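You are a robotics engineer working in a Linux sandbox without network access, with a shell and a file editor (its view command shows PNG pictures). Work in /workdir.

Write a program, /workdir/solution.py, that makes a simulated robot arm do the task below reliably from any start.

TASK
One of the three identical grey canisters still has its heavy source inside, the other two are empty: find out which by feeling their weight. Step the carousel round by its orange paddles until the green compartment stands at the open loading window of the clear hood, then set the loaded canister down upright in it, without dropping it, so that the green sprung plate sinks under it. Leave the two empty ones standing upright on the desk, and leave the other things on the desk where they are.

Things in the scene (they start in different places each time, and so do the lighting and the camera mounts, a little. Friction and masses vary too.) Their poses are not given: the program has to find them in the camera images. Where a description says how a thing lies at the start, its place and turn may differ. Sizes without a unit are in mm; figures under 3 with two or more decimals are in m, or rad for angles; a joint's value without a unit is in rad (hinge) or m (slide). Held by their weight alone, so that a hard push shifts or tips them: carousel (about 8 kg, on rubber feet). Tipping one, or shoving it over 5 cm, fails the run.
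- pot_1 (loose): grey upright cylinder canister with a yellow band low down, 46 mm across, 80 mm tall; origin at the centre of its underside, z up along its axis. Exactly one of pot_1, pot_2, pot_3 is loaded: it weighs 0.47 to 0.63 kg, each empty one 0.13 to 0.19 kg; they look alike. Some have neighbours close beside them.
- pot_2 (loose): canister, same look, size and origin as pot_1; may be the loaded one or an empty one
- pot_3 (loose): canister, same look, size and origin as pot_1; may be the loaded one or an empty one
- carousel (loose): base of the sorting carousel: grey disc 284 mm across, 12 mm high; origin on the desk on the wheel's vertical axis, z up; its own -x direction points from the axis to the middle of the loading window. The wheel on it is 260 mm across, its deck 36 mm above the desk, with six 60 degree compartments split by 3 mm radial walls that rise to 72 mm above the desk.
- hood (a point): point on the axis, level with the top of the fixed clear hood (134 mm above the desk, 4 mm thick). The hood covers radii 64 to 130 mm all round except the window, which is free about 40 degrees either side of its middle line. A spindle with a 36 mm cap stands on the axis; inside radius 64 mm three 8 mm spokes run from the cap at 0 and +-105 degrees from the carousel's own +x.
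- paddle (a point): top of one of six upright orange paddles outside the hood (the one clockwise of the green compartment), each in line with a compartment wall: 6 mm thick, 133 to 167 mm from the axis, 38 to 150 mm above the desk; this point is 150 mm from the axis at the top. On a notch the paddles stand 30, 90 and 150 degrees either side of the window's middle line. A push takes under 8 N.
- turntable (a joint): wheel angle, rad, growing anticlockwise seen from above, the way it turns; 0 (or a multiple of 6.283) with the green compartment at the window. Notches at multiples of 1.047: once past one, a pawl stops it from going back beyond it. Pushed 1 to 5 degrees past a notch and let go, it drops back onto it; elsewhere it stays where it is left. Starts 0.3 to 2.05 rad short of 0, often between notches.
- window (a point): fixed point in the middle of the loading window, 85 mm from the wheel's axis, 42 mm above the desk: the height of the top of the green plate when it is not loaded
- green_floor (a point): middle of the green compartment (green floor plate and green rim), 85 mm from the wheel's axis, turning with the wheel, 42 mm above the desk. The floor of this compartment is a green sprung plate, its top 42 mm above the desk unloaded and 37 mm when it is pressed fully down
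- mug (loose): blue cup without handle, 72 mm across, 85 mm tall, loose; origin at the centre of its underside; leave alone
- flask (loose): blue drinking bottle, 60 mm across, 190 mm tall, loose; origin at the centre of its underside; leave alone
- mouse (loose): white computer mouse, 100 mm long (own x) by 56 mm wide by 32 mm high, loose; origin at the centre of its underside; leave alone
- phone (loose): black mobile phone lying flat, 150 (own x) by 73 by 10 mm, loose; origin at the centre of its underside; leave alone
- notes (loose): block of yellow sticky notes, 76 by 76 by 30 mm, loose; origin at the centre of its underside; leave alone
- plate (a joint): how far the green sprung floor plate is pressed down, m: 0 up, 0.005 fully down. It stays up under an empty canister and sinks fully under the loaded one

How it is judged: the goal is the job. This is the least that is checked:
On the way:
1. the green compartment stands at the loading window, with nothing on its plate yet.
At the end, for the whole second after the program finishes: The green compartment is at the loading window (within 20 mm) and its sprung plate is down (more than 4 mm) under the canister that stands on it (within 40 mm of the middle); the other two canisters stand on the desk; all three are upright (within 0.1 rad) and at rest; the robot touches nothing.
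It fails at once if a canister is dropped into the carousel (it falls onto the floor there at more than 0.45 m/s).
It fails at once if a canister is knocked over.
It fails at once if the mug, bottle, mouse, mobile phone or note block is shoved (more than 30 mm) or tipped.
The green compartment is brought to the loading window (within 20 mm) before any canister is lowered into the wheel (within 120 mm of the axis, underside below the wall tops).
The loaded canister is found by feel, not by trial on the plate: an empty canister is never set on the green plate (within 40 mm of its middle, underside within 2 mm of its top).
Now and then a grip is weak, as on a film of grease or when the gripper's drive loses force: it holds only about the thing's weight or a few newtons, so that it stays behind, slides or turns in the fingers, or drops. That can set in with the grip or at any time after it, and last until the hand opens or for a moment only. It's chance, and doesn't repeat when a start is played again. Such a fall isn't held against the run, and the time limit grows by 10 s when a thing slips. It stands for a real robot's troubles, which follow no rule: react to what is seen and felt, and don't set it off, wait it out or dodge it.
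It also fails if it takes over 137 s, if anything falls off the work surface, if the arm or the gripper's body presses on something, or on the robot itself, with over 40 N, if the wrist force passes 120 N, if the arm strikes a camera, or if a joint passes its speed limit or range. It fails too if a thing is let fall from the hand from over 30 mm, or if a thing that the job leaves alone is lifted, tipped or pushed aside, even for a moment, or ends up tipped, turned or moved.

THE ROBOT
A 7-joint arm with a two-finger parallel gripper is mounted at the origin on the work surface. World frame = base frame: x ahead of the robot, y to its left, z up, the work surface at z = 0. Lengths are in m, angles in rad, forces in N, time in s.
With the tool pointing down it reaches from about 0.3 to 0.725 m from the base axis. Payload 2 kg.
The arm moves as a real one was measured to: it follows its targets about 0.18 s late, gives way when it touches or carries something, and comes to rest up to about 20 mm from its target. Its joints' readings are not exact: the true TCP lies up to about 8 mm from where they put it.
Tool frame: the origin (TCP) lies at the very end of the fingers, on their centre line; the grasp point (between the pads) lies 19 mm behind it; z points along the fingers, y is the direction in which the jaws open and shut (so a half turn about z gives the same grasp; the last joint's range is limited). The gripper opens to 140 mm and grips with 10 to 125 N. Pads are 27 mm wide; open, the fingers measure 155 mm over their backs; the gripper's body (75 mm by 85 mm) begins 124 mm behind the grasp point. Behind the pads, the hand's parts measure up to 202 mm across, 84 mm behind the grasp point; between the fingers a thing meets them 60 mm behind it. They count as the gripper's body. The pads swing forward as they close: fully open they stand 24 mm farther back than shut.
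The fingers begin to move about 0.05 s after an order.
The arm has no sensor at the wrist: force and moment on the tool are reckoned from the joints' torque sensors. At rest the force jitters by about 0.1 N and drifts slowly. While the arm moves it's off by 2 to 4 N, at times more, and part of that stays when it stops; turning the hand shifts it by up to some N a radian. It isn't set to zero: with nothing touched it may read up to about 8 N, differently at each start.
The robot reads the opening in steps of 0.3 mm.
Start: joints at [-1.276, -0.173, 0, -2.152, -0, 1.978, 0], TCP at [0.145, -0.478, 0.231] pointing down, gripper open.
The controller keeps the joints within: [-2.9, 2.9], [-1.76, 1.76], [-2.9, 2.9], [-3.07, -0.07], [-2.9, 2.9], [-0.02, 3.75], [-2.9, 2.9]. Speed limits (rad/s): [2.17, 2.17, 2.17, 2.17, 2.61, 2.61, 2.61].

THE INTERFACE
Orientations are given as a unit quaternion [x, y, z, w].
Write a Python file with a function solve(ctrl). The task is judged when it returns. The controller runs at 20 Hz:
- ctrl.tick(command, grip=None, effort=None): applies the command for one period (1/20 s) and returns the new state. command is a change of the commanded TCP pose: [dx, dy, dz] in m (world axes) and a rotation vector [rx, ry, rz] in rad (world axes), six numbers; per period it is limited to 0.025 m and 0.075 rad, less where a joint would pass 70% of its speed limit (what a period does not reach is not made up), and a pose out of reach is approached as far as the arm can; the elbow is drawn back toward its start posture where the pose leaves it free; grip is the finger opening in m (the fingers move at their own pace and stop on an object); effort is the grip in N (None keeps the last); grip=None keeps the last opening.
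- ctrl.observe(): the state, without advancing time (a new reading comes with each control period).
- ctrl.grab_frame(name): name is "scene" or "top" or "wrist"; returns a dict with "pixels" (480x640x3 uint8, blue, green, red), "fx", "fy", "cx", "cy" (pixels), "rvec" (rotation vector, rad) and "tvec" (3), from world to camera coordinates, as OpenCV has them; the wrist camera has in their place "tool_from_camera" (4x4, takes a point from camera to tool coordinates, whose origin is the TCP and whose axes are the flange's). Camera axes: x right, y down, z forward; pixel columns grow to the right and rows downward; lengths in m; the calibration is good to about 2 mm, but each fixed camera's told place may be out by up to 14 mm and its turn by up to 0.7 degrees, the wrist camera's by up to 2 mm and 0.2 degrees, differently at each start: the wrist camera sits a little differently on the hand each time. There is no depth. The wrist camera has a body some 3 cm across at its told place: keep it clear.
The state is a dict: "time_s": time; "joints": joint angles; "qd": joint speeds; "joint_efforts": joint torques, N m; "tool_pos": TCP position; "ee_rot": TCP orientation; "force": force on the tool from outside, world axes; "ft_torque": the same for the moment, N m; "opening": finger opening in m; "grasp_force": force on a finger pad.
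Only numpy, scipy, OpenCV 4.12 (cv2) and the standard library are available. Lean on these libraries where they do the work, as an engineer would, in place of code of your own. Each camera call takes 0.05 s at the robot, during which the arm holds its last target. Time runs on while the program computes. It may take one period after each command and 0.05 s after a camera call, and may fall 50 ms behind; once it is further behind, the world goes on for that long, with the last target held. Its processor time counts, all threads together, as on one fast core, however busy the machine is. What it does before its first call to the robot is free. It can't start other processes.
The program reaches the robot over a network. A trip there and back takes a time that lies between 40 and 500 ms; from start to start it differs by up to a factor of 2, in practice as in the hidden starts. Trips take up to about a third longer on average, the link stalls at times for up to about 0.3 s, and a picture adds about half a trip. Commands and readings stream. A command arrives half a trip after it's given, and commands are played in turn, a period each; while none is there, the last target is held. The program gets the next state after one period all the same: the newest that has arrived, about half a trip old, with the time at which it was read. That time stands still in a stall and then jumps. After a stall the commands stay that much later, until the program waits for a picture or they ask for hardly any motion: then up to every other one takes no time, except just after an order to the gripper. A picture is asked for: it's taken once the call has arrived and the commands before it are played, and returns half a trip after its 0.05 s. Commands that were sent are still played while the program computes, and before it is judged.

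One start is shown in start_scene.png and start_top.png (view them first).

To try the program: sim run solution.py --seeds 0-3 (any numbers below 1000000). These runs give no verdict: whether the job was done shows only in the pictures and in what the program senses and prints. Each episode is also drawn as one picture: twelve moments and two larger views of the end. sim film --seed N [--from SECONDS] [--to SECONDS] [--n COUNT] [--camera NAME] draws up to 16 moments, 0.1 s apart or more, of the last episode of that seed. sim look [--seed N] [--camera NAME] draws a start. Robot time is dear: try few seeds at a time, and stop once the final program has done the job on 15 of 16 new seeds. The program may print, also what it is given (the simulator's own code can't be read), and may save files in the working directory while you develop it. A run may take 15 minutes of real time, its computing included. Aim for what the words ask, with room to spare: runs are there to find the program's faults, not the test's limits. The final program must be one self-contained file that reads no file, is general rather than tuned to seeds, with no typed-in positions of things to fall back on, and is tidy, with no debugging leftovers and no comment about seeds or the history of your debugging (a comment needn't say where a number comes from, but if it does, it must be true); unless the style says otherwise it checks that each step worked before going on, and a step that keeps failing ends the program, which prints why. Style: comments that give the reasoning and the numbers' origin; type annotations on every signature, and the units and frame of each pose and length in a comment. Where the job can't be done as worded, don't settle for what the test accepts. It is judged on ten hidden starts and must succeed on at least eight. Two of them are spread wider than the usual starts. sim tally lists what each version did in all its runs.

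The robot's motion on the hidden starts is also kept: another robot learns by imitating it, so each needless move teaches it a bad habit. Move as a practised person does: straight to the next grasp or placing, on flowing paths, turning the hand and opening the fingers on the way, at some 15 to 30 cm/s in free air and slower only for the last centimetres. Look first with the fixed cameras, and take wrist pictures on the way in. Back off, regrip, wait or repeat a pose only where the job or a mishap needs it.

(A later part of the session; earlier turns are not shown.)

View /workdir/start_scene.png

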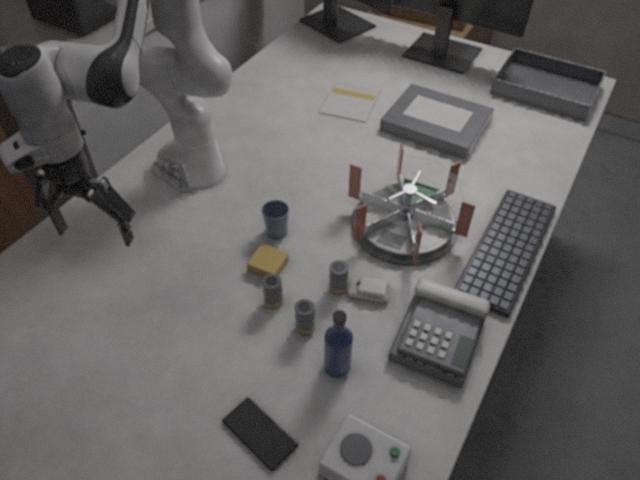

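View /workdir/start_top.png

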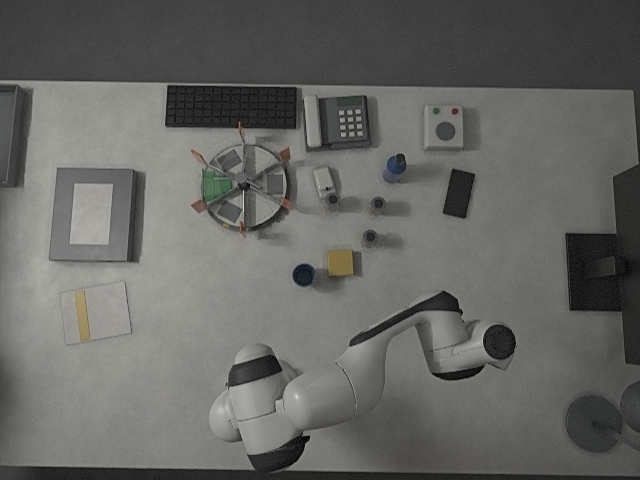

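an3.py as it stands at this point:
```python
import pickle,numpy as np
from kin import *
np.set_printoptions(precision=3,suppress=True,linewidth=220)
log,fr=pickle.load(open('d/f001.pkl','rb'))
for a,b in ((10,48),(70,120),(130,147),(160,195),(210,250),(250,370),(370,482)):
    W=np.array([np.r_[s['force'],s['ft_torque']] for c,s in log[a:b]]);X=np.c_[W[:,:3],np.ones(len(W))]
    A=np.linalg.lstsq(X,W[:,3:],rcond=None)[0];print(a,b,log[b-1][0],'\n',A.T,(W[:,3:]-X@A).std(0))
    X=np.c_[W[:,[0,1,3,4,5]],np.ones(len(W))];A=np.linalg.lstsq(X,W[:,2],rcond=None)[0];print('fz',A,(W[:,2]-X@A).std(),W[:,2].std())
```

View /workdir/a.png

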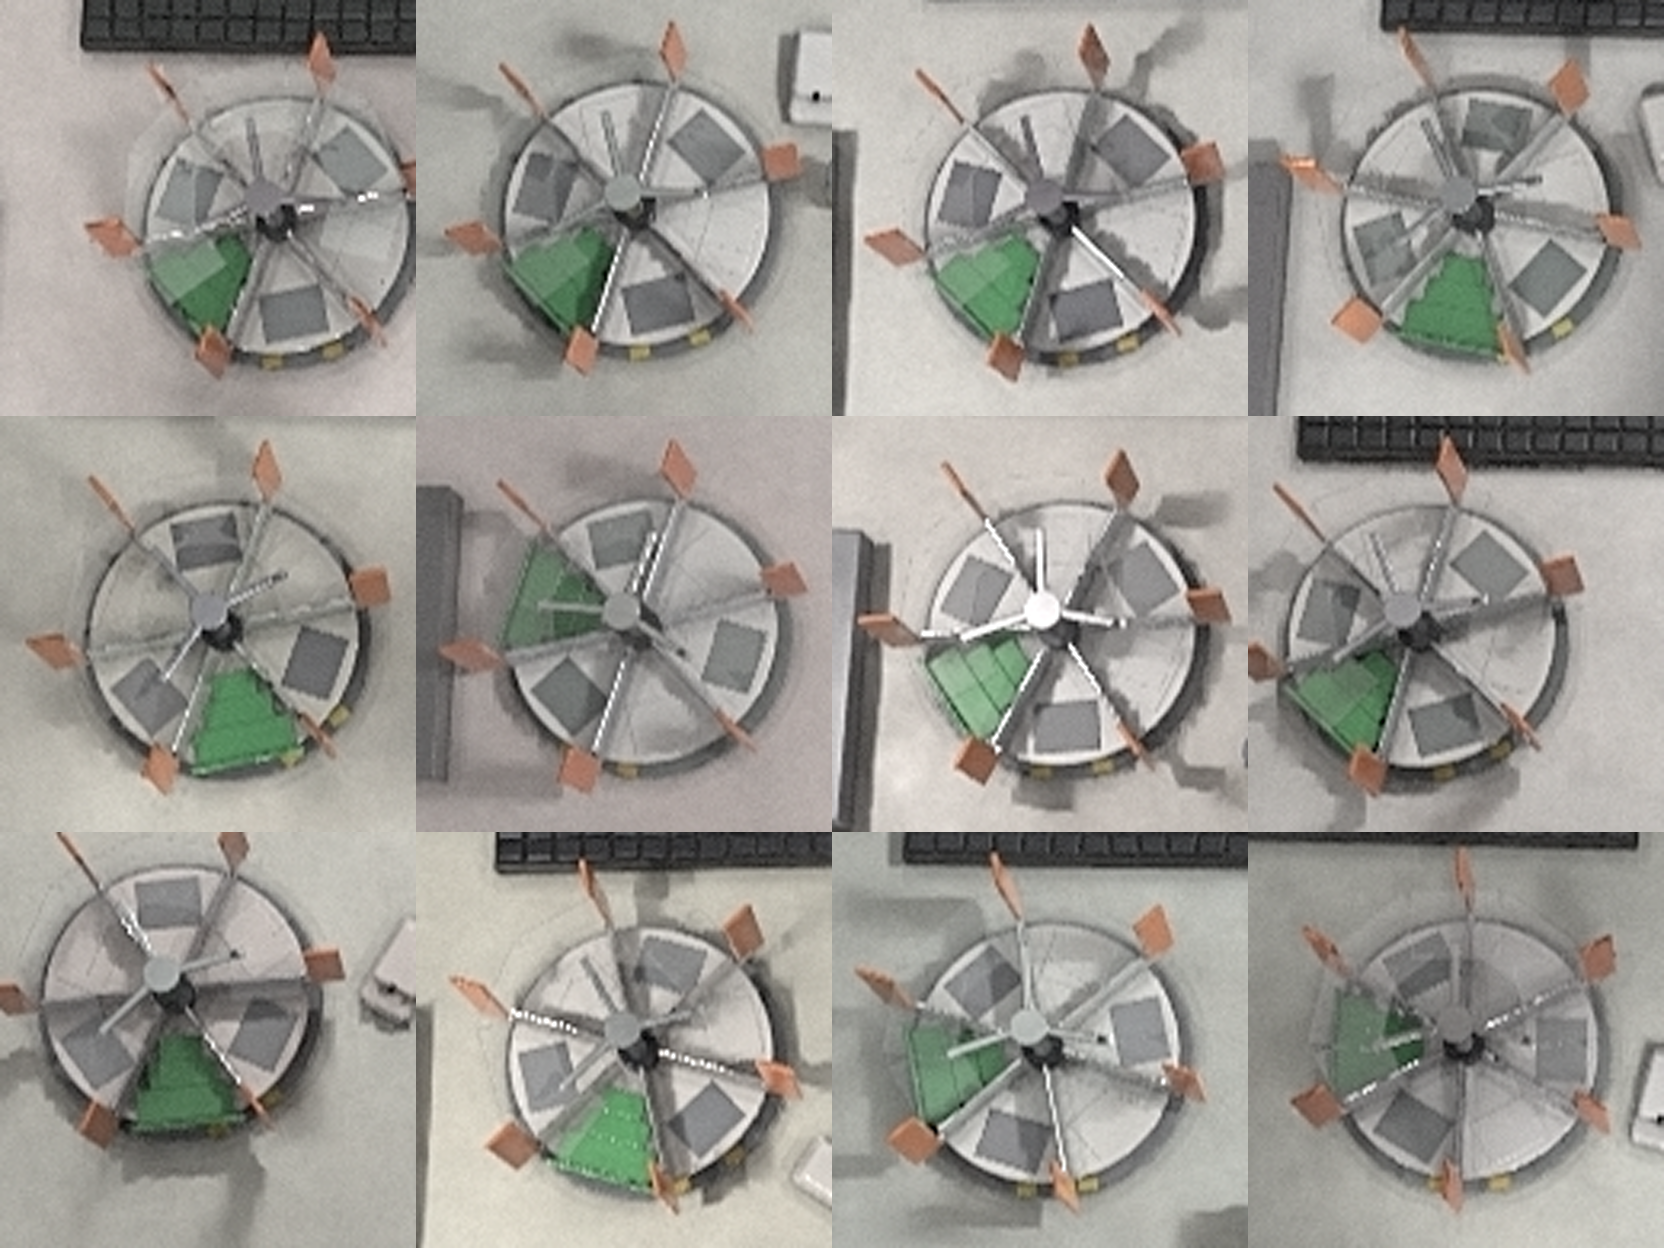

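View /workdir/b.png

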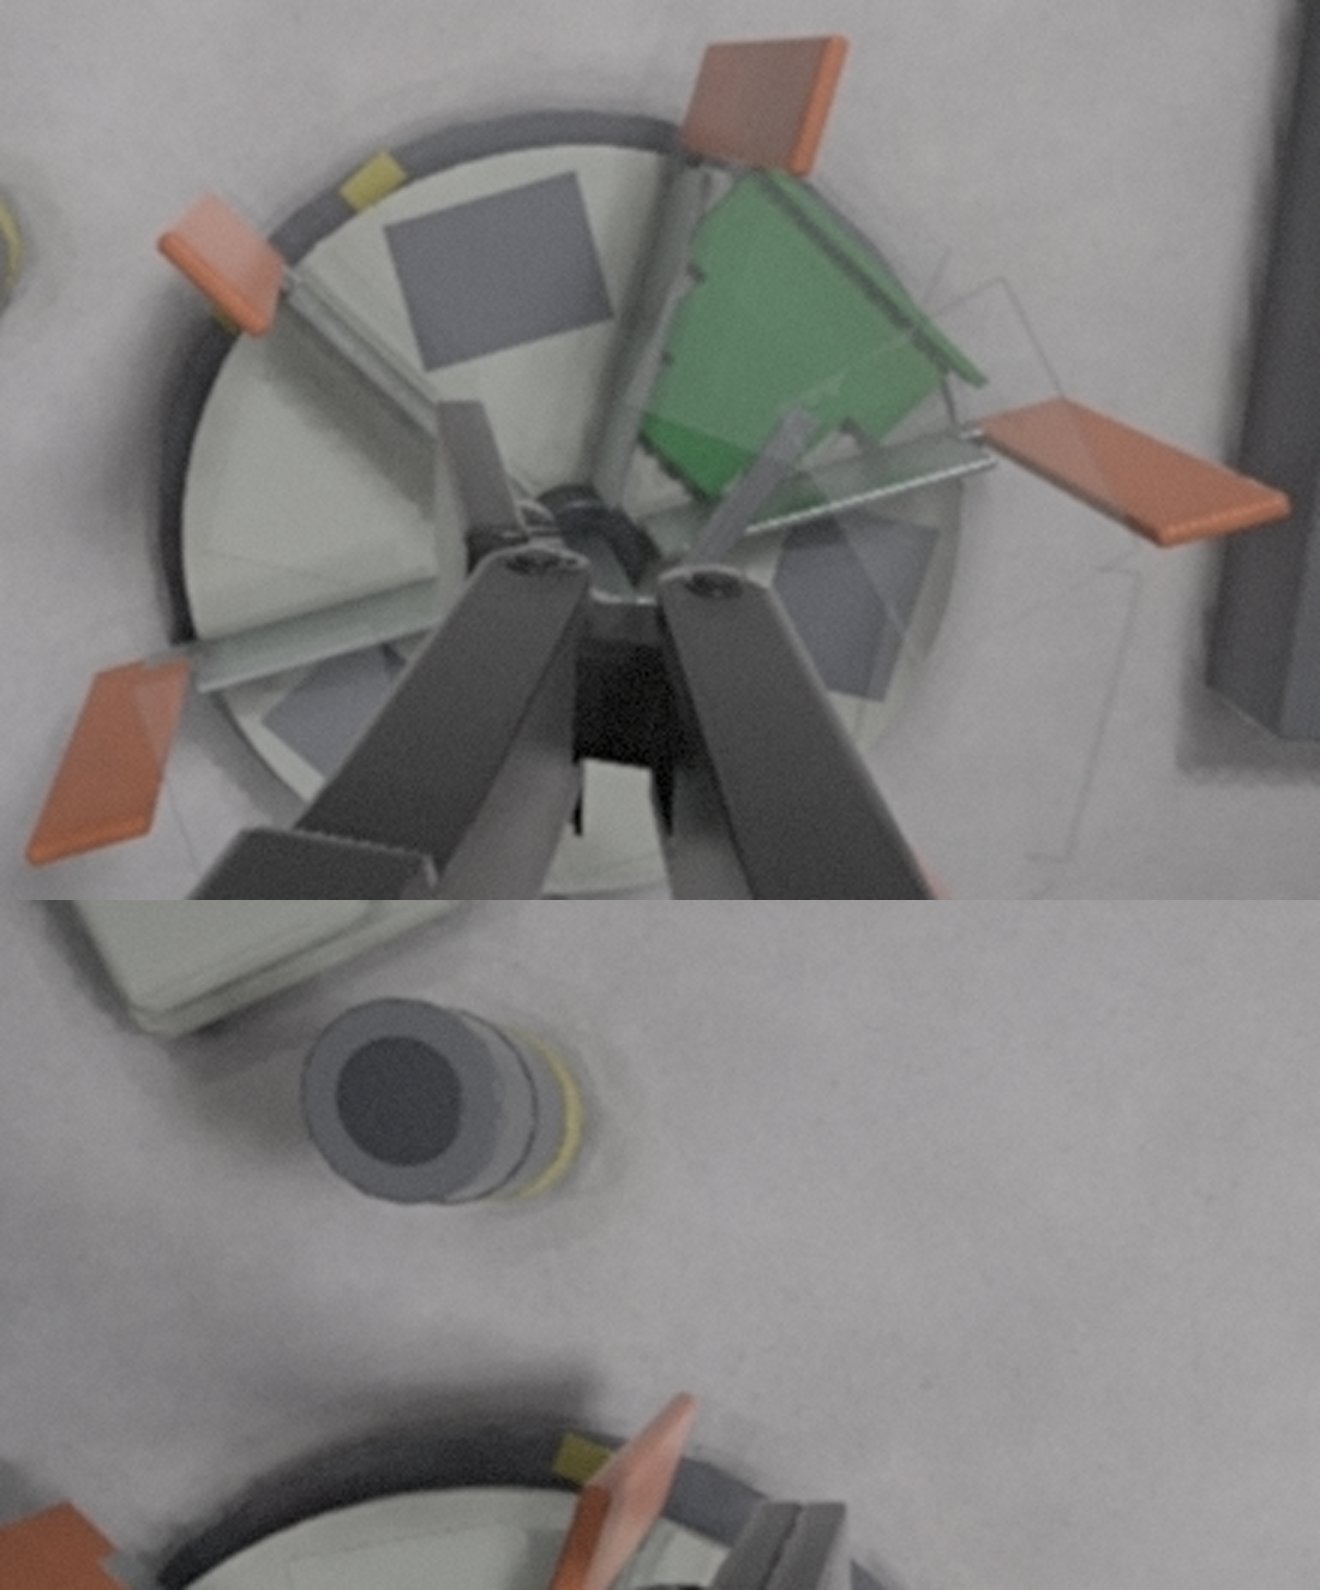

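```bash
cd /workdir; cat > p1.py <<'E'
"""Find the loaded canister by weight and stand it in the carousel's green compartment.

Plan: map the desk with the fixed cameras, push the wheel round until green is at the
window, lift the canisters one by one until one feels heavy, and carry that one in.

Lengths are in m, angles in rad, forces in N. Positions are in the world (robot base)
frame unless a comment says otherwise. A "pose" is [x, y, z, yaw] of the TCP with the
fingers pointing down; yaw is the heading of the tool's x axis.
"""
from __future__ import annotations

import itertools
from dataclasses import dataclass
from typing import Any, Callable, Optional

import cv2
import numpy as np
from scipy.ndimage import map_coordinates, maximum_filter
from scipy.optimize import least_squares
from scipy.spatial.transform import Rotation

Array = np.ndarray

# Sizes from the task description, in m.
CAN_R, CAN_H = 0.023, 0.080
PADDLE_R, PADDLE_TOP, PADDLE_FOOT = 0.150, 0.150, 0.038
PLATE_R, PLATE_DOWN = 0.085, 0.037
STEP = np.pi / 3  # rad from one notch to the next
# Sizes measured in wrist pictures.
LID_R = 0.0138  # m, the dark disc on top of a canister
MARK_R, MARK_Z = 0.137, 0.013  # m, the two yellow marks on the carousel's base
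MARK_ANGLE = 0.225  # rad, each mark's offset from the window's middle line
# Blue parts as (height, radius) rings, in m.
MUG_SHAPE = ((0.0, 0.031), (0.085, 0.036))
BOTTLE_SHAPE = ((0.0, 0.030), (0.125, 0.030), (0.160, 0.013))


class Failure(Exception):
    """A step that cannot be made to work; the text says why."""


def wrap(angle: Any, period: float = 2 * np.pi) -> Any:
    """The angle (rad) brought within half a period of zero."""
    return (angle + period / 2) % period - period / 2


def unit(angle: Any) -> Array:
    """Horizontal unit vector(s) with the given heading (rad)."""
    return np.stack([np.cos(angle), np.sin(angle)], axis=-1)


def heading(vector: Array) -> Any:
    """Heading (rad) of the horizontal part of a vector or of an array of them."""
    return np.arctan2(vector[..., 1], vector[..., 0])


def at_height(xy: Array, z: float) -> Array:
    """World points (m) above the desk positions xy."""
    return np.concatenate([xy, np.full(xy.shape[:-1] + (1,), z)], axis=-1)


# ---------------------------------------------------------------- vision


class View:
    """One picture, with its camera's pose in the world and maps of its colours."""

    def __init__(self, frame: dict, state: Optional[dict] = None) -> None:
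        """A wrist frame needs the state the arm was in when it was taken."""
        self.focal = np.array([frame["fx"], frame["fy"]])  # px
        self.middle = np.array([frame["cx"], frame["cy"]])  # px
        # rotation: world from camera axes; origin: the camera's place, m.
        if state is None:
            self.rotation = cv2.Rodrigues(np.asarray(frame["rvec"], float))[0].T
            self.origin = -self.rotation @ np.ravel(frame["tvec"])
        else:
            tool = Rotation.from_quat(state["ee_rot"]).as_matrix()
            mount = np.asarray(frame["tool_from_camera"])
            self.rotation = tool @ mount[:3, :3]
            self.origin = state["tool_pos"] + tool @ mount[:3, 3]
        # The grey desk fills most of every picture, so its colour shows the light's tint.
        pixels = frame["pixels"].astype(np.float32)
        sample = pixels[::8, ::8].reshape(-1, 3)
        level = sample.sum(axis=1)
        desk = np.median(sample[level >= np.median(level)], axis=0)
        pixels /= desk
        self.grey = cv2.cvtColor(pixels, cv2.COLOR_BGR2GRAY)  # the lit desk is about 1
        b, g, r = cv2.split(cv2.GaussianBlur(pixels, (0, 0), 0.7))
        # Dividing by brightness removes shading; the 0.15 damps the noise of dark pixels.
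        scale = 1 / ((b + g + r) / 3 + 0.15)
        self.orange = (r - g - 0.3 * np.maximum(g - b, 0)) * scale
        self.yellow = (np.minimum(r, g) - b - np.maximum(r - g, 0)) * scale
        self.green = (g - np.maximum(r, b)) * scale
        self.blue = (b - r) * scale

    def project(self, points: Array) -> Array:
        """Pixels of world points (m)."""
        local = (points - self.origin) @ self.rotation
        return local[..., :2] / local[..., 2:] * self.focal + self.middle

    def locate(self, pixels: Array, z: float) -> Array:
        """World xy (m) of pixels that show something at height z."""
        rays = at_height((pixels - self.middle) / self.focal, 1.0) @ self.rotation.T
        return self.origin[:2] + rays[..., :2] * (z - self.origin[2]) / rays[..., 2:]

    def sample(self, image: Array, points: Array, outside: float = 0.0) -> Array:
        """Values of one of the maps at world points (m)."""
        px = self.project(points)
        return map_coordinates(image, [px[..., 1], px[..., 0]], order=1, cval=outside)

    def shift(self, offset: Array) -> None:
        """Correct the camera's told place by a horizontal offset (m)."""
        self.origin = self.origin + np.r_[offset, 0.0]


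def blobs(mask: Array, least: int) -> Array:
    """Centres (px) of the mask's connected parts that have at least so many pixels."""
    _, _, stats, centres = cv2.connectedComponentsWithStats(mask.astype(np.uint8))
    return centres[1:][stats[1:, cv2.CC_STAT_AREA] >= least]


@dataclass
class Carousel:
    axis: Array  # world xy, m
    green: float  # world heading of the green compartment's middle, rad
    window: float = 0.0  # world heading of the window's middle line, rad

    def point(self, radius: float, angle: Any) -> Array:
        """World xy (m) at a distance from the axis, along a world heading."""
        return self.axis + radius * unit(angle)

    def paddles(self) -> Array:
        """World headings of the six paddles, rad."""
        return self.green + STEP * (np.arange(6) + 0.5)

    def corners(self) -> Array:
        """World corners (m) of the six paddles, shape (6, 8, 3)."""
        box = np.array(list(itertools.product(
            (0.133, 0.167), (-0.003, 0.003), (PADDLE_FOOT, PADDLE_TOP))))
        turns = Rotation.from_euler("z", self.paddles()).as_matrix()
        return box @ turns.transpose(0, 2, 1) + np.r_[self.axis, 0.0]


ORANGE = 0.11  # least orange value of a paddle; desk noise stays under 0.05


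def fit_paddles(view: View, guess: Carousel, reach: float) -> Optional[Carousel]:
    """Fit the wheel to the outlines of its paddles, from a guess up to `reach` m off."""
    contours, _ = cv2.findContours((view.orange > ORANGE).astype(np.uint8),
                                   cv2.RETR_EXTERNAL, cv2.CHAIN_APPROX_NONE)
    contours = [c[:, 0] for c in contours if len(c) >= 12]
    if not contours:
        return None
    edge = np.vstack(contours).astype(float)
    edge = edge[(edge > 2).all(axis=1) & (edge < np.array(view.grey.shape[::-1]) - 3).all(axis=1)]
    edge = edge[::max(1, len(edge) // 400)]
    px_size = np.linalg.norm(view.origin - np.r_[guess.axis, 0.1]) / view.focal[0]  # m

    def corners(p: Array) -> Array:
        # p[3] is the error of the camera's height, which scales the picture.
        return view.project(Carousel(p[:2], p[2]).corners() + [0.0, 0.0, p[3]])

    def distances(p: Array, hulls: list, points: Array) -> Array:
        """Signed distance (px) of each point from the nearest paddle's outline."""
        found = []
        for c, hull in zip(corners(p), hulls):
            side = c[np.roll(hull, -1)] - c[hull]
            normal = side[:, ::-1] * [1, -1] / (np.linalg.norm(side, axis=1)[:, None] + 1e-9)
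            found.append((points @ normal.T - (c[hull] * normal).sum(axis=1)).max(axis=1))
        return np.min(found, axis=0) - p[4]  # p[4]: how far the colour bleeds, px

    p = np.r_[guess.axis, guess.green, 0.0, 0.0]
    for gate in (reach / px_size + 3, 0.3 * reach / px_size + 2, 2.5):
        hulls = [cv2.convexHull(c.astype(np.float32), returnPoints=False).ravel() for c in corners(p)]
        points = edge[np.abs(distances(p, hulls, edge)) < gate]
        if len(points) < 40:
            return None
        p = least_squares(lambda q: np.r_[distances(q, hulls, points), q[3] / 0.004, q[4]], p,
                          loss="soft_l1", f_scale=gate / 4, max_nfev=8,
                          x_scale=[px_size, px_size, px_size / PADDLE_R, 4 * px_size, 1]).x
    if np.mean(np.abs(distances(p, hulls, edge[np.abs(distances(p, hulls, edge)) < 15])) < 2) < 0.6:
        return None
    fit_paddles.p = p
    return Carousel(p[:2], p[2], guess.window)


def find_carousel(view: View) -> Optional[Carousel]:
    """Find the wheel in a fixed camera's picture: six orange blobs on a hexagon."""
    spots = view.locate(blobs(view.orange > ORANGE, 12), (PADDLE_FOOT + PADDLE_TOP) / 2)
    best, best_votes = None, 2.5
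    for a, b in itertools.permutations(spots, 2):
        # Neighbouring paddles make an equilateral triangle with the axis.
        if abs(np.linalg.norm(b - a) - PADDLE_R) < 0.03:
            axis = (a + b) / 2 + unit(heading(b - a) + np.pi / 2) * PADDLE_R * np.cos(STEP / 2)
            wheel = Carousel(axis, heading(b - a) - np.pi / 2)
            miss = np.linalg.norm(wheel.point(PADDLE_R, wheel.paddles())[:, None] - spots, axis=2)
            votes = np.clip(1 - miss.min(axis=1) / 0.05, 0, 1).sum()
            if votes > best_votes:
                best, best_votes = wheel, votes
    wheel = best and fit_paddles(view, best, 0.015)
    if wheel is not None:
        middles = wheel.green + STEP * np.arange(6)
        patch = np.stack([wheel.point(r, middles + a) for r in (0.07, 0.085, 0.1) for a in (-0.2, 0, 0.2)])
        wheel.green = middles[view.sample(view.green, at_height(patch, 0.042)).mean(axis=0).argmax()]
    return wheel


HEADINGS = np.radians(np.arange(0.0, 360.0, 0.25))


def window_votes(view: View, wheel: Carousel) -> Array:
    """Evidence for each of HEADINGS being the window's, from the two yellow marks.

    Yellow where a mark should be counts for it and bare base against it. A place hidden
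    by a paddle, or out of the picture, counts neither way.
    """
    ring = at_height(np.stack([wheel.point(MARK_R + d, HEADINGS) for d in (-0.002, 0.0, 0.002)]), MARK_Z)
    hidden = np.zeros(view.grey.shape, np.float32)
    for c in view.project(wheel.corners()):
        cv2.fillConvexPoly(hidden, cv2.convexHull(np.round(c).astype(np.int32)), 1.0)
    seen = 1 - view.sample(hidden, ring, 1.0)
    vote = (seen * (np.clip(view.sample(view.yellow, ring) / 0.25, 0, 1) - 0.3)).mean(axis=0)
    # A mark spans about 0.12 rad; tapered weights put the peak on its middle.
    offsets = np.arange(-16, 17)
    weights = np.hanning(len(offsets)) / np.hanning(len(offsets)).sum()
    vote = sum(w * np.roll(vote, o) for w, o in zip(weights, offsets))
    half = int(round(MARK_ANGLE / HEADINGS[1]))
    return np.roll(vote, half) + np.roll(vote, -half)


def find_canisters(top: View, wheel: Carousel) -> list[Array]:
    """World xy (m) of likely canisters in the top picture, the most likely first.

    From above a canister is a dark lid in a lighter ring, darker than what is around
    it, with a crescent of its yellow band showing on the side towards the camera.
    """
    cell = 0.002  # m
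    span = np.arange(-0.8, 0.8, cell)
    grid = np.stack(np.meshgrid(span[span > 0.1], span, indexing="ij"), axis=-1)
    flat = np.log(top.sample(top.grey, at_height(grid, CAN_H), 1.0) + 0.05)
    offsets = np.stack(np.meshgrid(*[np.arange(-15, 16) * cell] * 2, indexing="ij"), axis=-1)
    radius = np.linalg.norm(offsets, axis=-1)
    template = np.interp(radius, [0.012, 0.016, 0.021, 0.025], [-1.0, -0.45, -0.45, 0.0])
    match = cv2.matchTemplate(flat, template.astype(np.float32), cv2.TM_CCOEFF_NORMED)
    spots = grid[15:-15, 15:-15]
    peaks = (match == maximum_filter(match, 15)) & (match > 0.4)
    peaks &= np.linalg.norm(spots - wheel.axis, axis=-1) > 0.155
    peaks &= np.linalg.norm(spots, axis=-1) < 0.78
    around = unit(np.linspace(0, 2 * np.pi, 16, endpoint=False))
    scored = []
    for xy, likeness in zip(spots[peaks], match[peaks]):
        lid, ring = (np.log(top.sample(top.grey, at_height(xy + r * around, CAN_H)) + 0.05)
                     for r in (0.009, 0.019))
        arc = unit(heading(top.origin[:2] - xy) + np.linspace(-0.9, 0.9, 7))
        band = top.sample(top.yellow, at_height(xy + CAN_R * arc, 0.014)).mean()
        tint = abs(top.sample(top.blue, at_height(xy + 0.015 * around, CAN_H)).mean())
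        rim = np.percentile(ring - lid, 20)
        score = likeness + min(rim, 0.25) + 3 * min(band, 0.1) - 2 * max(tint - 0.08, 0)
        scored.append((score, xy, likeness, rim, band, tint))
    scored.sort(key=lambda s: -s[0])
    find_canisters.s = scored
    return [s[1] for s in scored if s[0] > 0.7]


def outline(view: View, xy: Array, shape: tuple) -> Array:
    """Mask of an upright round thing, given as (height, radius) rings, standing at xy (m)."""
    around = unit(np.linspace(0, 2 * np.pi, 24, endpoint=False))
    px = view.project(np.vstack([at_height(xy + r * around, z) for z, r in shape]))
    mask = np.zeros(view.grey.shape, np.uint8)
    cv2.fillConvexPoly(mask, cv2.convexHull(np.round(px * 16).astype(np.int32)), 1, shift=4)
    return mask


def match_outline(view: View, xy: Array, shape: tuple) -> tuple[float, Array]:
    """Slide an outline over the blue near xy; its best likeness and the world xy (m) there."""
    mask = outline(view, xy, shape)
    x, y, w, h = cv2.boundingRect(mask)
    border, play = 4, 8  # px
    pad = border + play
    if w == 0:
        return 0.0, xy
    template = np.pad(mask[y:y + h, x:x + w], border).astype(np.float32)
    blue = np.pad(np.clip(view.blue, 0.04, 0.2), pad, mode="edge")[y:y + h + 2 * pad, x:x + w + 2 * pad]
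    _, likeness, _, place = cv2.minMaxLoc(cv2.matchTemplate(blue, template, cv2.TM_CCOEFF_NORMED))
    z = shape[-1][0] / 2
    return likeness, view.locate(view.project(np.r_[xy, z]) + place - play, z)


def find_mug_and_bottle(top: View, scene: View) -> tuple[Array, Array]:
    """World xy (m) of the two blue things; the side view tells the tall one from the short."""
    blue = cv2.GaussianBlur(np.clip(top.blue, 0, 0.3), (0, 0), 5)
    rows, columns = np.nonzero((blue == maximum_filter(blue, 17)) & (blue > 0.08))
    spots = top.locate(np.c_[columns, rows], 0.06)
    spots = spots[(np.linalg.norm(spots, axis=1) < 0.9) & (spots[:, 0] > 0)]
    fits = []
    for xy in spots:
        above = [match_outline(top, xy, shape) for shape in (MUG_SHAPE, BOTTLE_SHAPE)]
        fits.append([(likeness + match_outline(scene, place, shape)[0], place)
                     for (likeness, place), shape in zip(above, (MUG_SHAPE, BOTTLE_SHAPE))])
    pairs = [(a[0], b[1]) for a, b in itertools.permutations(fits, 2)
             if np.linalg.norm(a[0][1] - b[1][1]) > 0.05]
    if not pairs:
        raise Failure("the mug and the bottle were not both found, so no path is known to be clear")
    find_mug_and_bottle.s = sorted(p[0][0] + p[1][0] for p in pairs)
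    mug, bottle = max(pairs, key=lambda p: p[0][0] + p[1][0])
    return mug[1], bottle[1]


def find_lid(view: View, guess: Array, reach: float, drop: float = 0.0) -> Optional[Array]:
    """World centre (m) of a canister's top in a wrist picture.

    It is sought within `reach` m of the guess and up to `drop` m below it, as two
    concentric circles, the lid's edge and the rim. Glare can make the lid lighter than
    the ring, so only the edges' direction counts. Their size gives the distance.
    """
    cell = 0.0007  # m
    n = int((reach + 0.03) / cell)
    span = np.arange(-n, n + 1) * cell
    grid = guess[:2] + np.stack(np.meshgrid(span, span, indexing="ij"), axis=-1)
    flat = np.log(cv2.GaussianBlur(view.sample(view.grey, at_height(grid, guess[2])), (0, 0), 1.0) + 0.1)
    gx, gy = np.gradient(flat)
    power = gx ** 2 + gy ** 2 + 0.012 ** 2  # the floor keeps pixel noise from voting
    along, across = (gx ** 2 - gy ** 2) / power, 2 * gx * gy / power
    local = grid[n - 38:n + 39, n - 38:n + 39] - guess[:2]
    radius, angle = np.linalg.norm(local, axis=-1), heading(local)
    distance = view.origin[2] - guess[2]
    best = (0.0, guess[:2], 1.0)
    for lower in np.arange(-0.008, drop + 0.009, 0.008):
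        scale = distance / (distance + lower)
        rings = [np.exp(-((radius - r * scale) / cell) ** 2) for r in (LID_R, CAN_R)]
        kernel = sum(ring / ring.sum() for ring in rings) / 2
        score = (cv2.filter2D(along, -1, kernel * np.cos(2 * angle))
                 + cv2.filter2D(across, -1, kernel * np.sin(2 * angle)))
        score[np.linalg.norm(grid - guess[:2], axis=-1) > reach] = 0
        if score.max() > best[0]:
            best = (score.max(), grid.reshape(-1, 2)[score.argmax()], scale)
    likeness, centre, scale = best
    find_lid.s = likeness
    if likeness < 0.25:
        return None
    # Refine on the steepest point of each ray across either circle.
    rays = unit(np.linspace(0, 2 * np.pi, 60, endpoint=False))
    steps = np.linspace(-0.0015, 0.0015, 21)
    edges, radii, weights = [], [], []
    for r in (LID_R, CAN_R):
        lines = centre + rays[:, None] * (r * scale + steps)[:, None]
        index = (lines - grid[0, 0]) / cell
        slope = np.abs(sum(map_coordinates(g, [index[..., 0], index[..., 1]], order=3) * rays[:, k:k + 1]
                           for k, g in enumerate((gx, gy))))
        edges.append(lines[np.arange(len(rays)), slope.argmax(axis=1)])
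        radii.append(np.full(len(rays), r))
        weights.append(np.clip(slope.max(axis=1) / 0.03, 0, 1))
    edge, true_radius, weight = np.vstack(edges), np.concatenate(radii), np.concatenate(weights)
    fit = least_squares(lambda p: weight * (np.linalg.norm(edge - p[:2], axis=1) - p[2] * true_radius),
                        np.r_[centre, scale], loss="cauchy", f_scale=0.0002, x_scale=[1, 1, 50]).x
    find_lid.flat = fit[:2]
    return view.origin + (np.r_[fit[:2], guess[2]] - view.origin) / fit[2]
E
cat > t1.py <<'E'
import pickle,time,sys
from p1 import *
np.set_printoptions(precision=3,suppress=True,linewidth=220)
c=pickle.load(open('d/c000.pkl','rb'))
ims=[]
for s in range(32):
    t0=time.process_time()
    top=View({**c['top'],'pixels':cv2.imread(f'L/top_{s}.png')});sc=View({**c['scene'],'pixels':cv2.imread(f'L/scene_{s}.png')})
    w=find_carousel(top);p=fit_paddles.p;w2=find_carousel(sc)
    if w2: sc.shift(w.axis-w2.axis)
    v=window_votes(top,w);k=v.argmax();w.window=HEADINGS[k];v2=v[np.abs(wrap(HEADINGS-w.window))>.2].max()
    cs=find_canisters(top,w);m,b=find_mug_and_bottle(top,sc)
    print(s,w.axis,p[3:],w2 and round(np.degrees(wrap(w2.green-w.green)),1),'win %.0f %.2f %.2f turn %.2f'%(np.degrees(w.window),v[k],v2,wrap(w.green-w.window)),np.array([x[0] for x in find_canisters.s[:5]]),np.array(find_mug_and_bottle.s[-2:]),'%.2f'%(time.process_time()-t0))
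    im=cv2.resize(cv2.imread(f'L/top_{s}.png'),None,fx=2,fy=2)
    P=lambda x:tuple(np.round(top.project(x)*2+.5).astype(int).tolist())
    for x in cs[:3]: cv2.circle(im,P(np.r_[x,.08]),16,(0,255,0),1)
    cv2.circle(im,P(np.r_[m,.085]),25,(0,255,255),1);cv2.circle(im,P(np.r_[b,.19]),10,(0,0,255),1)
    cv2.line(im,P(np.r_[w.axis,.013]),P(np.r_[w.point(.16,w.window),.013]),(0,0,255),1)
    ims.append(cv2.resize(im[220:620,260:1000],None,fx=.66,fy=.66,interpolation=cv2.INTER_AREA))
cv2.imwrite('a.png',np.vstack([np.hstack(ims[i:i+4]) for i in range(0,32,4)]))
log,fr=pickle.load(open('d/f001.pkl','rb'))
top=View(fr[0][1]);w=find_carousel(top);w.window=HEADINGS[window_votes(top,w).argmax()];print(w,fit_paddles.p);cs=find_canisters(top,w);print(cs)
for f in fr[3:]:
    v=View(f[1],f[3]);t0=time.process_time();x=fit_paddles(v,w,.035);print(x,fit_paddles.p,time.process_time()-t0)
    if x:
        vv=window_votes(v,x);print(np.degrees(HEADINGS[vv.argmax()]),vv.max())
        n,lab,st,ce=cv2.connectedComponentsWithStats((v.yellow>.15).astype('uint8'))
        for i in range(1,n):
            q=v.locate(np.argwhere(lab==i)[:,::-1],.013)-x.axis;r=np.linalg.norm(q,axis=1)
            if abs(r.mean()-.137)<.015:print('  mark',len(q),r.min(),r.max(),np.degrees([heading(q).min(),heading(q).max()])%360)
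    for cc in cs[:3]:
        t0=time.process_time();print('   lid',find_lid(v,np.r_[cc,.08],.04),find_lid.s,time.process_time()-t0)
E
OMP_NUM_THREADS=1 python3 t1.py
```

View /workdir/a.png

```text
0 [0.581 0.214] [ 0.003 -1.024] 0.0 win 160 0.32 0.02 turn -0.63 [1.311 1.292 1.233 0.952 0.809] [3.083 3.248] 0.31
1 [0.582 0.2  ] [-0.011 -0.904] None win 225 0.80 0.16 turn -1.51 [1.293 1.219 1.187 0.78  0.772] [3.12  3.326] 0.21
2 [0.61  0.196] [-0.003 -1.296] 1.9 win 174 0.26 0.10 turn -1.04 [1.191 1.176 1.17  0.923 0.912] [3.058 3.298] 0.28
3 [0.6   0.127] [-0.005 -1.342] 1.3 win 187 0.18 -0.06 turn -1.90 [1.125 1.118 1.101 0.845 0.809] [3.099 3.322] 0.28
4 [0.614 0.128] [-0.008 -0.814] 0.6 win 191 0.43 0.21 turn -1.05 [1.272 1.237 1.232 0.834 0.736] [3.068 3.139] 0.27
5 [0.573 0.217] [-0.007 -0.925] None win 196 0.16 0.05 turn -1.05 [1.219 1.199 1.189 0.953 0.882] [2.934 3.263] 0.21
6 [0.623 0.101] [-0.001 -1.201] 1.2 win 183 0.27 -0.03 turn -0.31 [1.253 1.227 1.183 0.773 0.755] [2.843 2.957] 0.26
7 [0.575 0.17 ] [-0.006 -1.137] None win 162 0.15 -0.11 turn -1.56 [1.163 1.127 1.121 0.783 0.773] [2.322 2.56 ] 0.21
8 [0.576 0.177] [-0.001 -0.859] 0.7 win 220 0.37 -0.11 turn -0.51 [1.27  1.201 1.178 0.841 0.786] [3.019 3.196] 0.27
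9 [0.598 0.21 ] [-0.026 -0.85 ] -0.0 win 206 -0.25 -0.30 turn -0.73 [1.192 1.186 0.999 0.866 0.824] [3.143 3.346] 0.27
10 [0.631 0.084] [-0.003 -1.027] 3.1 win 158 0.39 0.20 turn -1.15 [1.254 1.243 1.122 0.825 0.78 ] [3.018 3.041] 0.26
11 [0.552 0.069] [-0.025 -0.712] 59.3 win 177 0.31 0.31 turn -2.32 [1.324 1.283 1.176 0.857 0.773] [3.113 3.301] 0.28
12 [0.609 0.209] [ 0.    -0.863] -0.0 win 184 0.43 -0.07 turn -1.44 [1.183 1.176 1.039 0.921 0.754] [3.132 3.411] 0.25
13 [0.526 0.112] [-0.002 -1.694] -1.0 win 214 0.06 0.01 turn -1.20 [1.186 1.079 1.035 0.975 0.899] [2.943 3.17 ] 0.28
14 [0.645 0.225] [ 0.    -0.993] None win 201 0.17 0.06 turn -1.14 [0.897 0.86  0.841 0.811 0.784] [2.047 2.186] 0.21
15 [0.592 0.16 ] [-0.008 -1.224] 1.3 win 150 0.11 -0.03 turn -1.07 [0.951 0.764 0.73  0.717 0.67 ] [2.978 3.236] 0.26
16 [0.51  0.081] [-0.019 -0.431] 0.8 win 195 0.52 0.25 turn -1.07 [1.175 1.152 1.115 0.872 0.816] [3.242 3.433] 0.27
17 [0.616 0.137] [ 0.001 -1.372] 1.3 win 193 0.13 -0.20 turn -0.82 [1.245 1.244 1.188 0.886 0.874] [2.951 3.114] 0.26
18 [0.594 0.146] [-0.013 -1.193] 1.1 win 190 0.37 0.03 turn -1.86 [1.229 1.225 1.194 0.793 0.763] [2.952 3.099] 0.32
19 [0.505 0.259] [-0.006 -1.009] -1.4 win 162 0.06 -0.24 turn -1.55 [1.123 1.069 0.901 0.801 0.749] [3.008 3.32 ] 0.27
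20 [0.611 0.141] [ 0.001 -1.128] 2.4 win 169 0.12 -0.19 turn -1.50 [1.261 1.172 1.141 0.711 0.678] [3.163 3.253] 0.27
21 [0.584 0.231] [ 0.007 -1.745] 1.9 win 144 -0.10 -0.21 turn -0.57 [1.06  0.83  0.782 0.741 0.734] [3.094 3.331] 0.26
22 [0.565 0.167] [-0.    -1.326] -0.5 win 212 0.23 -0.08 turn -1.24 [1.181 0.971 0.858 0.816 0.813] [2.982 3.069] 0.27
23 [0.618 0.193] [-0.011 -0.899] -1.2 win 229 0.12 -0.11 turn -1.80 [0.999 0.965 0.791 0.735 0.709] [3.102 3.295] 0.26
24 [0.565 0.218] [-0.001 -0.917] None win 184 0.25 0.12 turn -1.04 [1.153 1.089 0.933 0.843 0.738] [2.812 2.998] 0.21
25 [0.598 0.155] [-0.02  -1.116] -123.6 win 144 -0.02 -0.02 turn -1.69 [1.011 0.966 0.899 0.736 0.696] [2.733 2.874] 0.27
26 [0.62  0.233] [-0.002 -1.084] 2.1 win 204 0.40 0.08 turn -0.61 [1.312 1.268 1.229 0.764 0.714] [2.98  3.104] 0.26
27 [0.563 0.159] [-0.003 -0.868] -0.6 win 210 0.44 0.10 turn -0.43 [1.104 1.104 0.861 0.794 0.761] [3.052 3.312] 0.25
28 [0.551 0.175] [-0.022 -0.779] 121.3 win 202 -0.19 -0.29 turn -0.73 [1.054 1.043 0.855 0.754 0.731] [3.16  3.343] 0.29
29 [0.532 0.141] [-0.002 -1.032] -2.4 win 209 0.14 -0.12 turn -1.35 [1.123 1.017 1.011 0.853 0.695] [3.045 3.246] 0.27
30 [0.544 0.197] [-0.005 -0.954] -1.3 win 197 0.27 -0.03 turn -0.68 [1.163 1.046 1.001 0.939 0.756] [3.051 3.365] 0.24
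31 [0.581 0.115] [-0.011 -0.563] 2.3 win 181 0.03 -0.25 turn -1.62 [1.221 1.105 1.099 0.904 0.853] [3.11  3.278] 0.27
Carousel(axis=array([0.567, 0.229]), green=np.float64(-3.8709589742645143), window=np.float64(3.922627493857256)) [ 0.567  0.229 -3.871  0.    -0.892]
[array([ 0.658, -0.226]), array([0.478, 0.016]), array([ 0.556, -0.266]), array([ 0.718, -0.17 ]), array([ 0.314, -0.236]), array([ 0.17, -0.4 ]), array([0.236, 0.642])]
None [ 0.567  0.229 -3.871  0.    -0.892] 0.002224564000000484
   lid [ 0.656 -0.206  0.075] 0.26892364 0.06382336600000116
   lid [ 0.501 -0.008  0.062] 0.8563751 0.03829566900000003
   lid [ 0.575 -0.302  0.08 ] 0.8086445 0.03816230400000009
Carousel(axis=array([0.588, 0.2  ]), green=np.float64(-3.8838401011068377), window=np.float64(3.922627493857256)) [ 0.588  0.2   -3.884  0.005 -2.065] 0.08004931999999876
223.50000000000003 0.627334274647755
  mark 227 0.12754392151603716 0.14063630527987173 [206.965 215.651]
   lid None 0.06216224 0.027397587999999473
   lid [ 0.5   -0.013  0.078] 0.8189703 0.034761476999999985
   lid None 0.0 0.026704114000001056
None [ 0.588  0.2   -3.884  0.005 -2.065] 0.08071723200000136
   lid None 0.0 0.027380027999999612
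   lid [ 0.497 -0.009  0.088] 0.44788748 0.037820400000001086
   lid None 0.0 0.023420035000000894
None [ 0.588  0.2   -3.884  0.005 -2.065] 0.03374724700000087
   lid None 0.0 0.020946302000000472
   lid [ 0.501 -0.01   0.079] 0.8931248 0.02996864400000021
   lid None 0.0 0.020505636000001104
None [ 0.588  0.2   -3.884  0.005 -2.065] 0.03690910399999936
   lid None 0.20360708 0.021738338000000468
   lid [ 0.501 -0.012  0.073] 0.8434527 0.02716788200000053
   lid [ 0.582 -0.305  0.067] 0.28046888 0.02902321800000074
```

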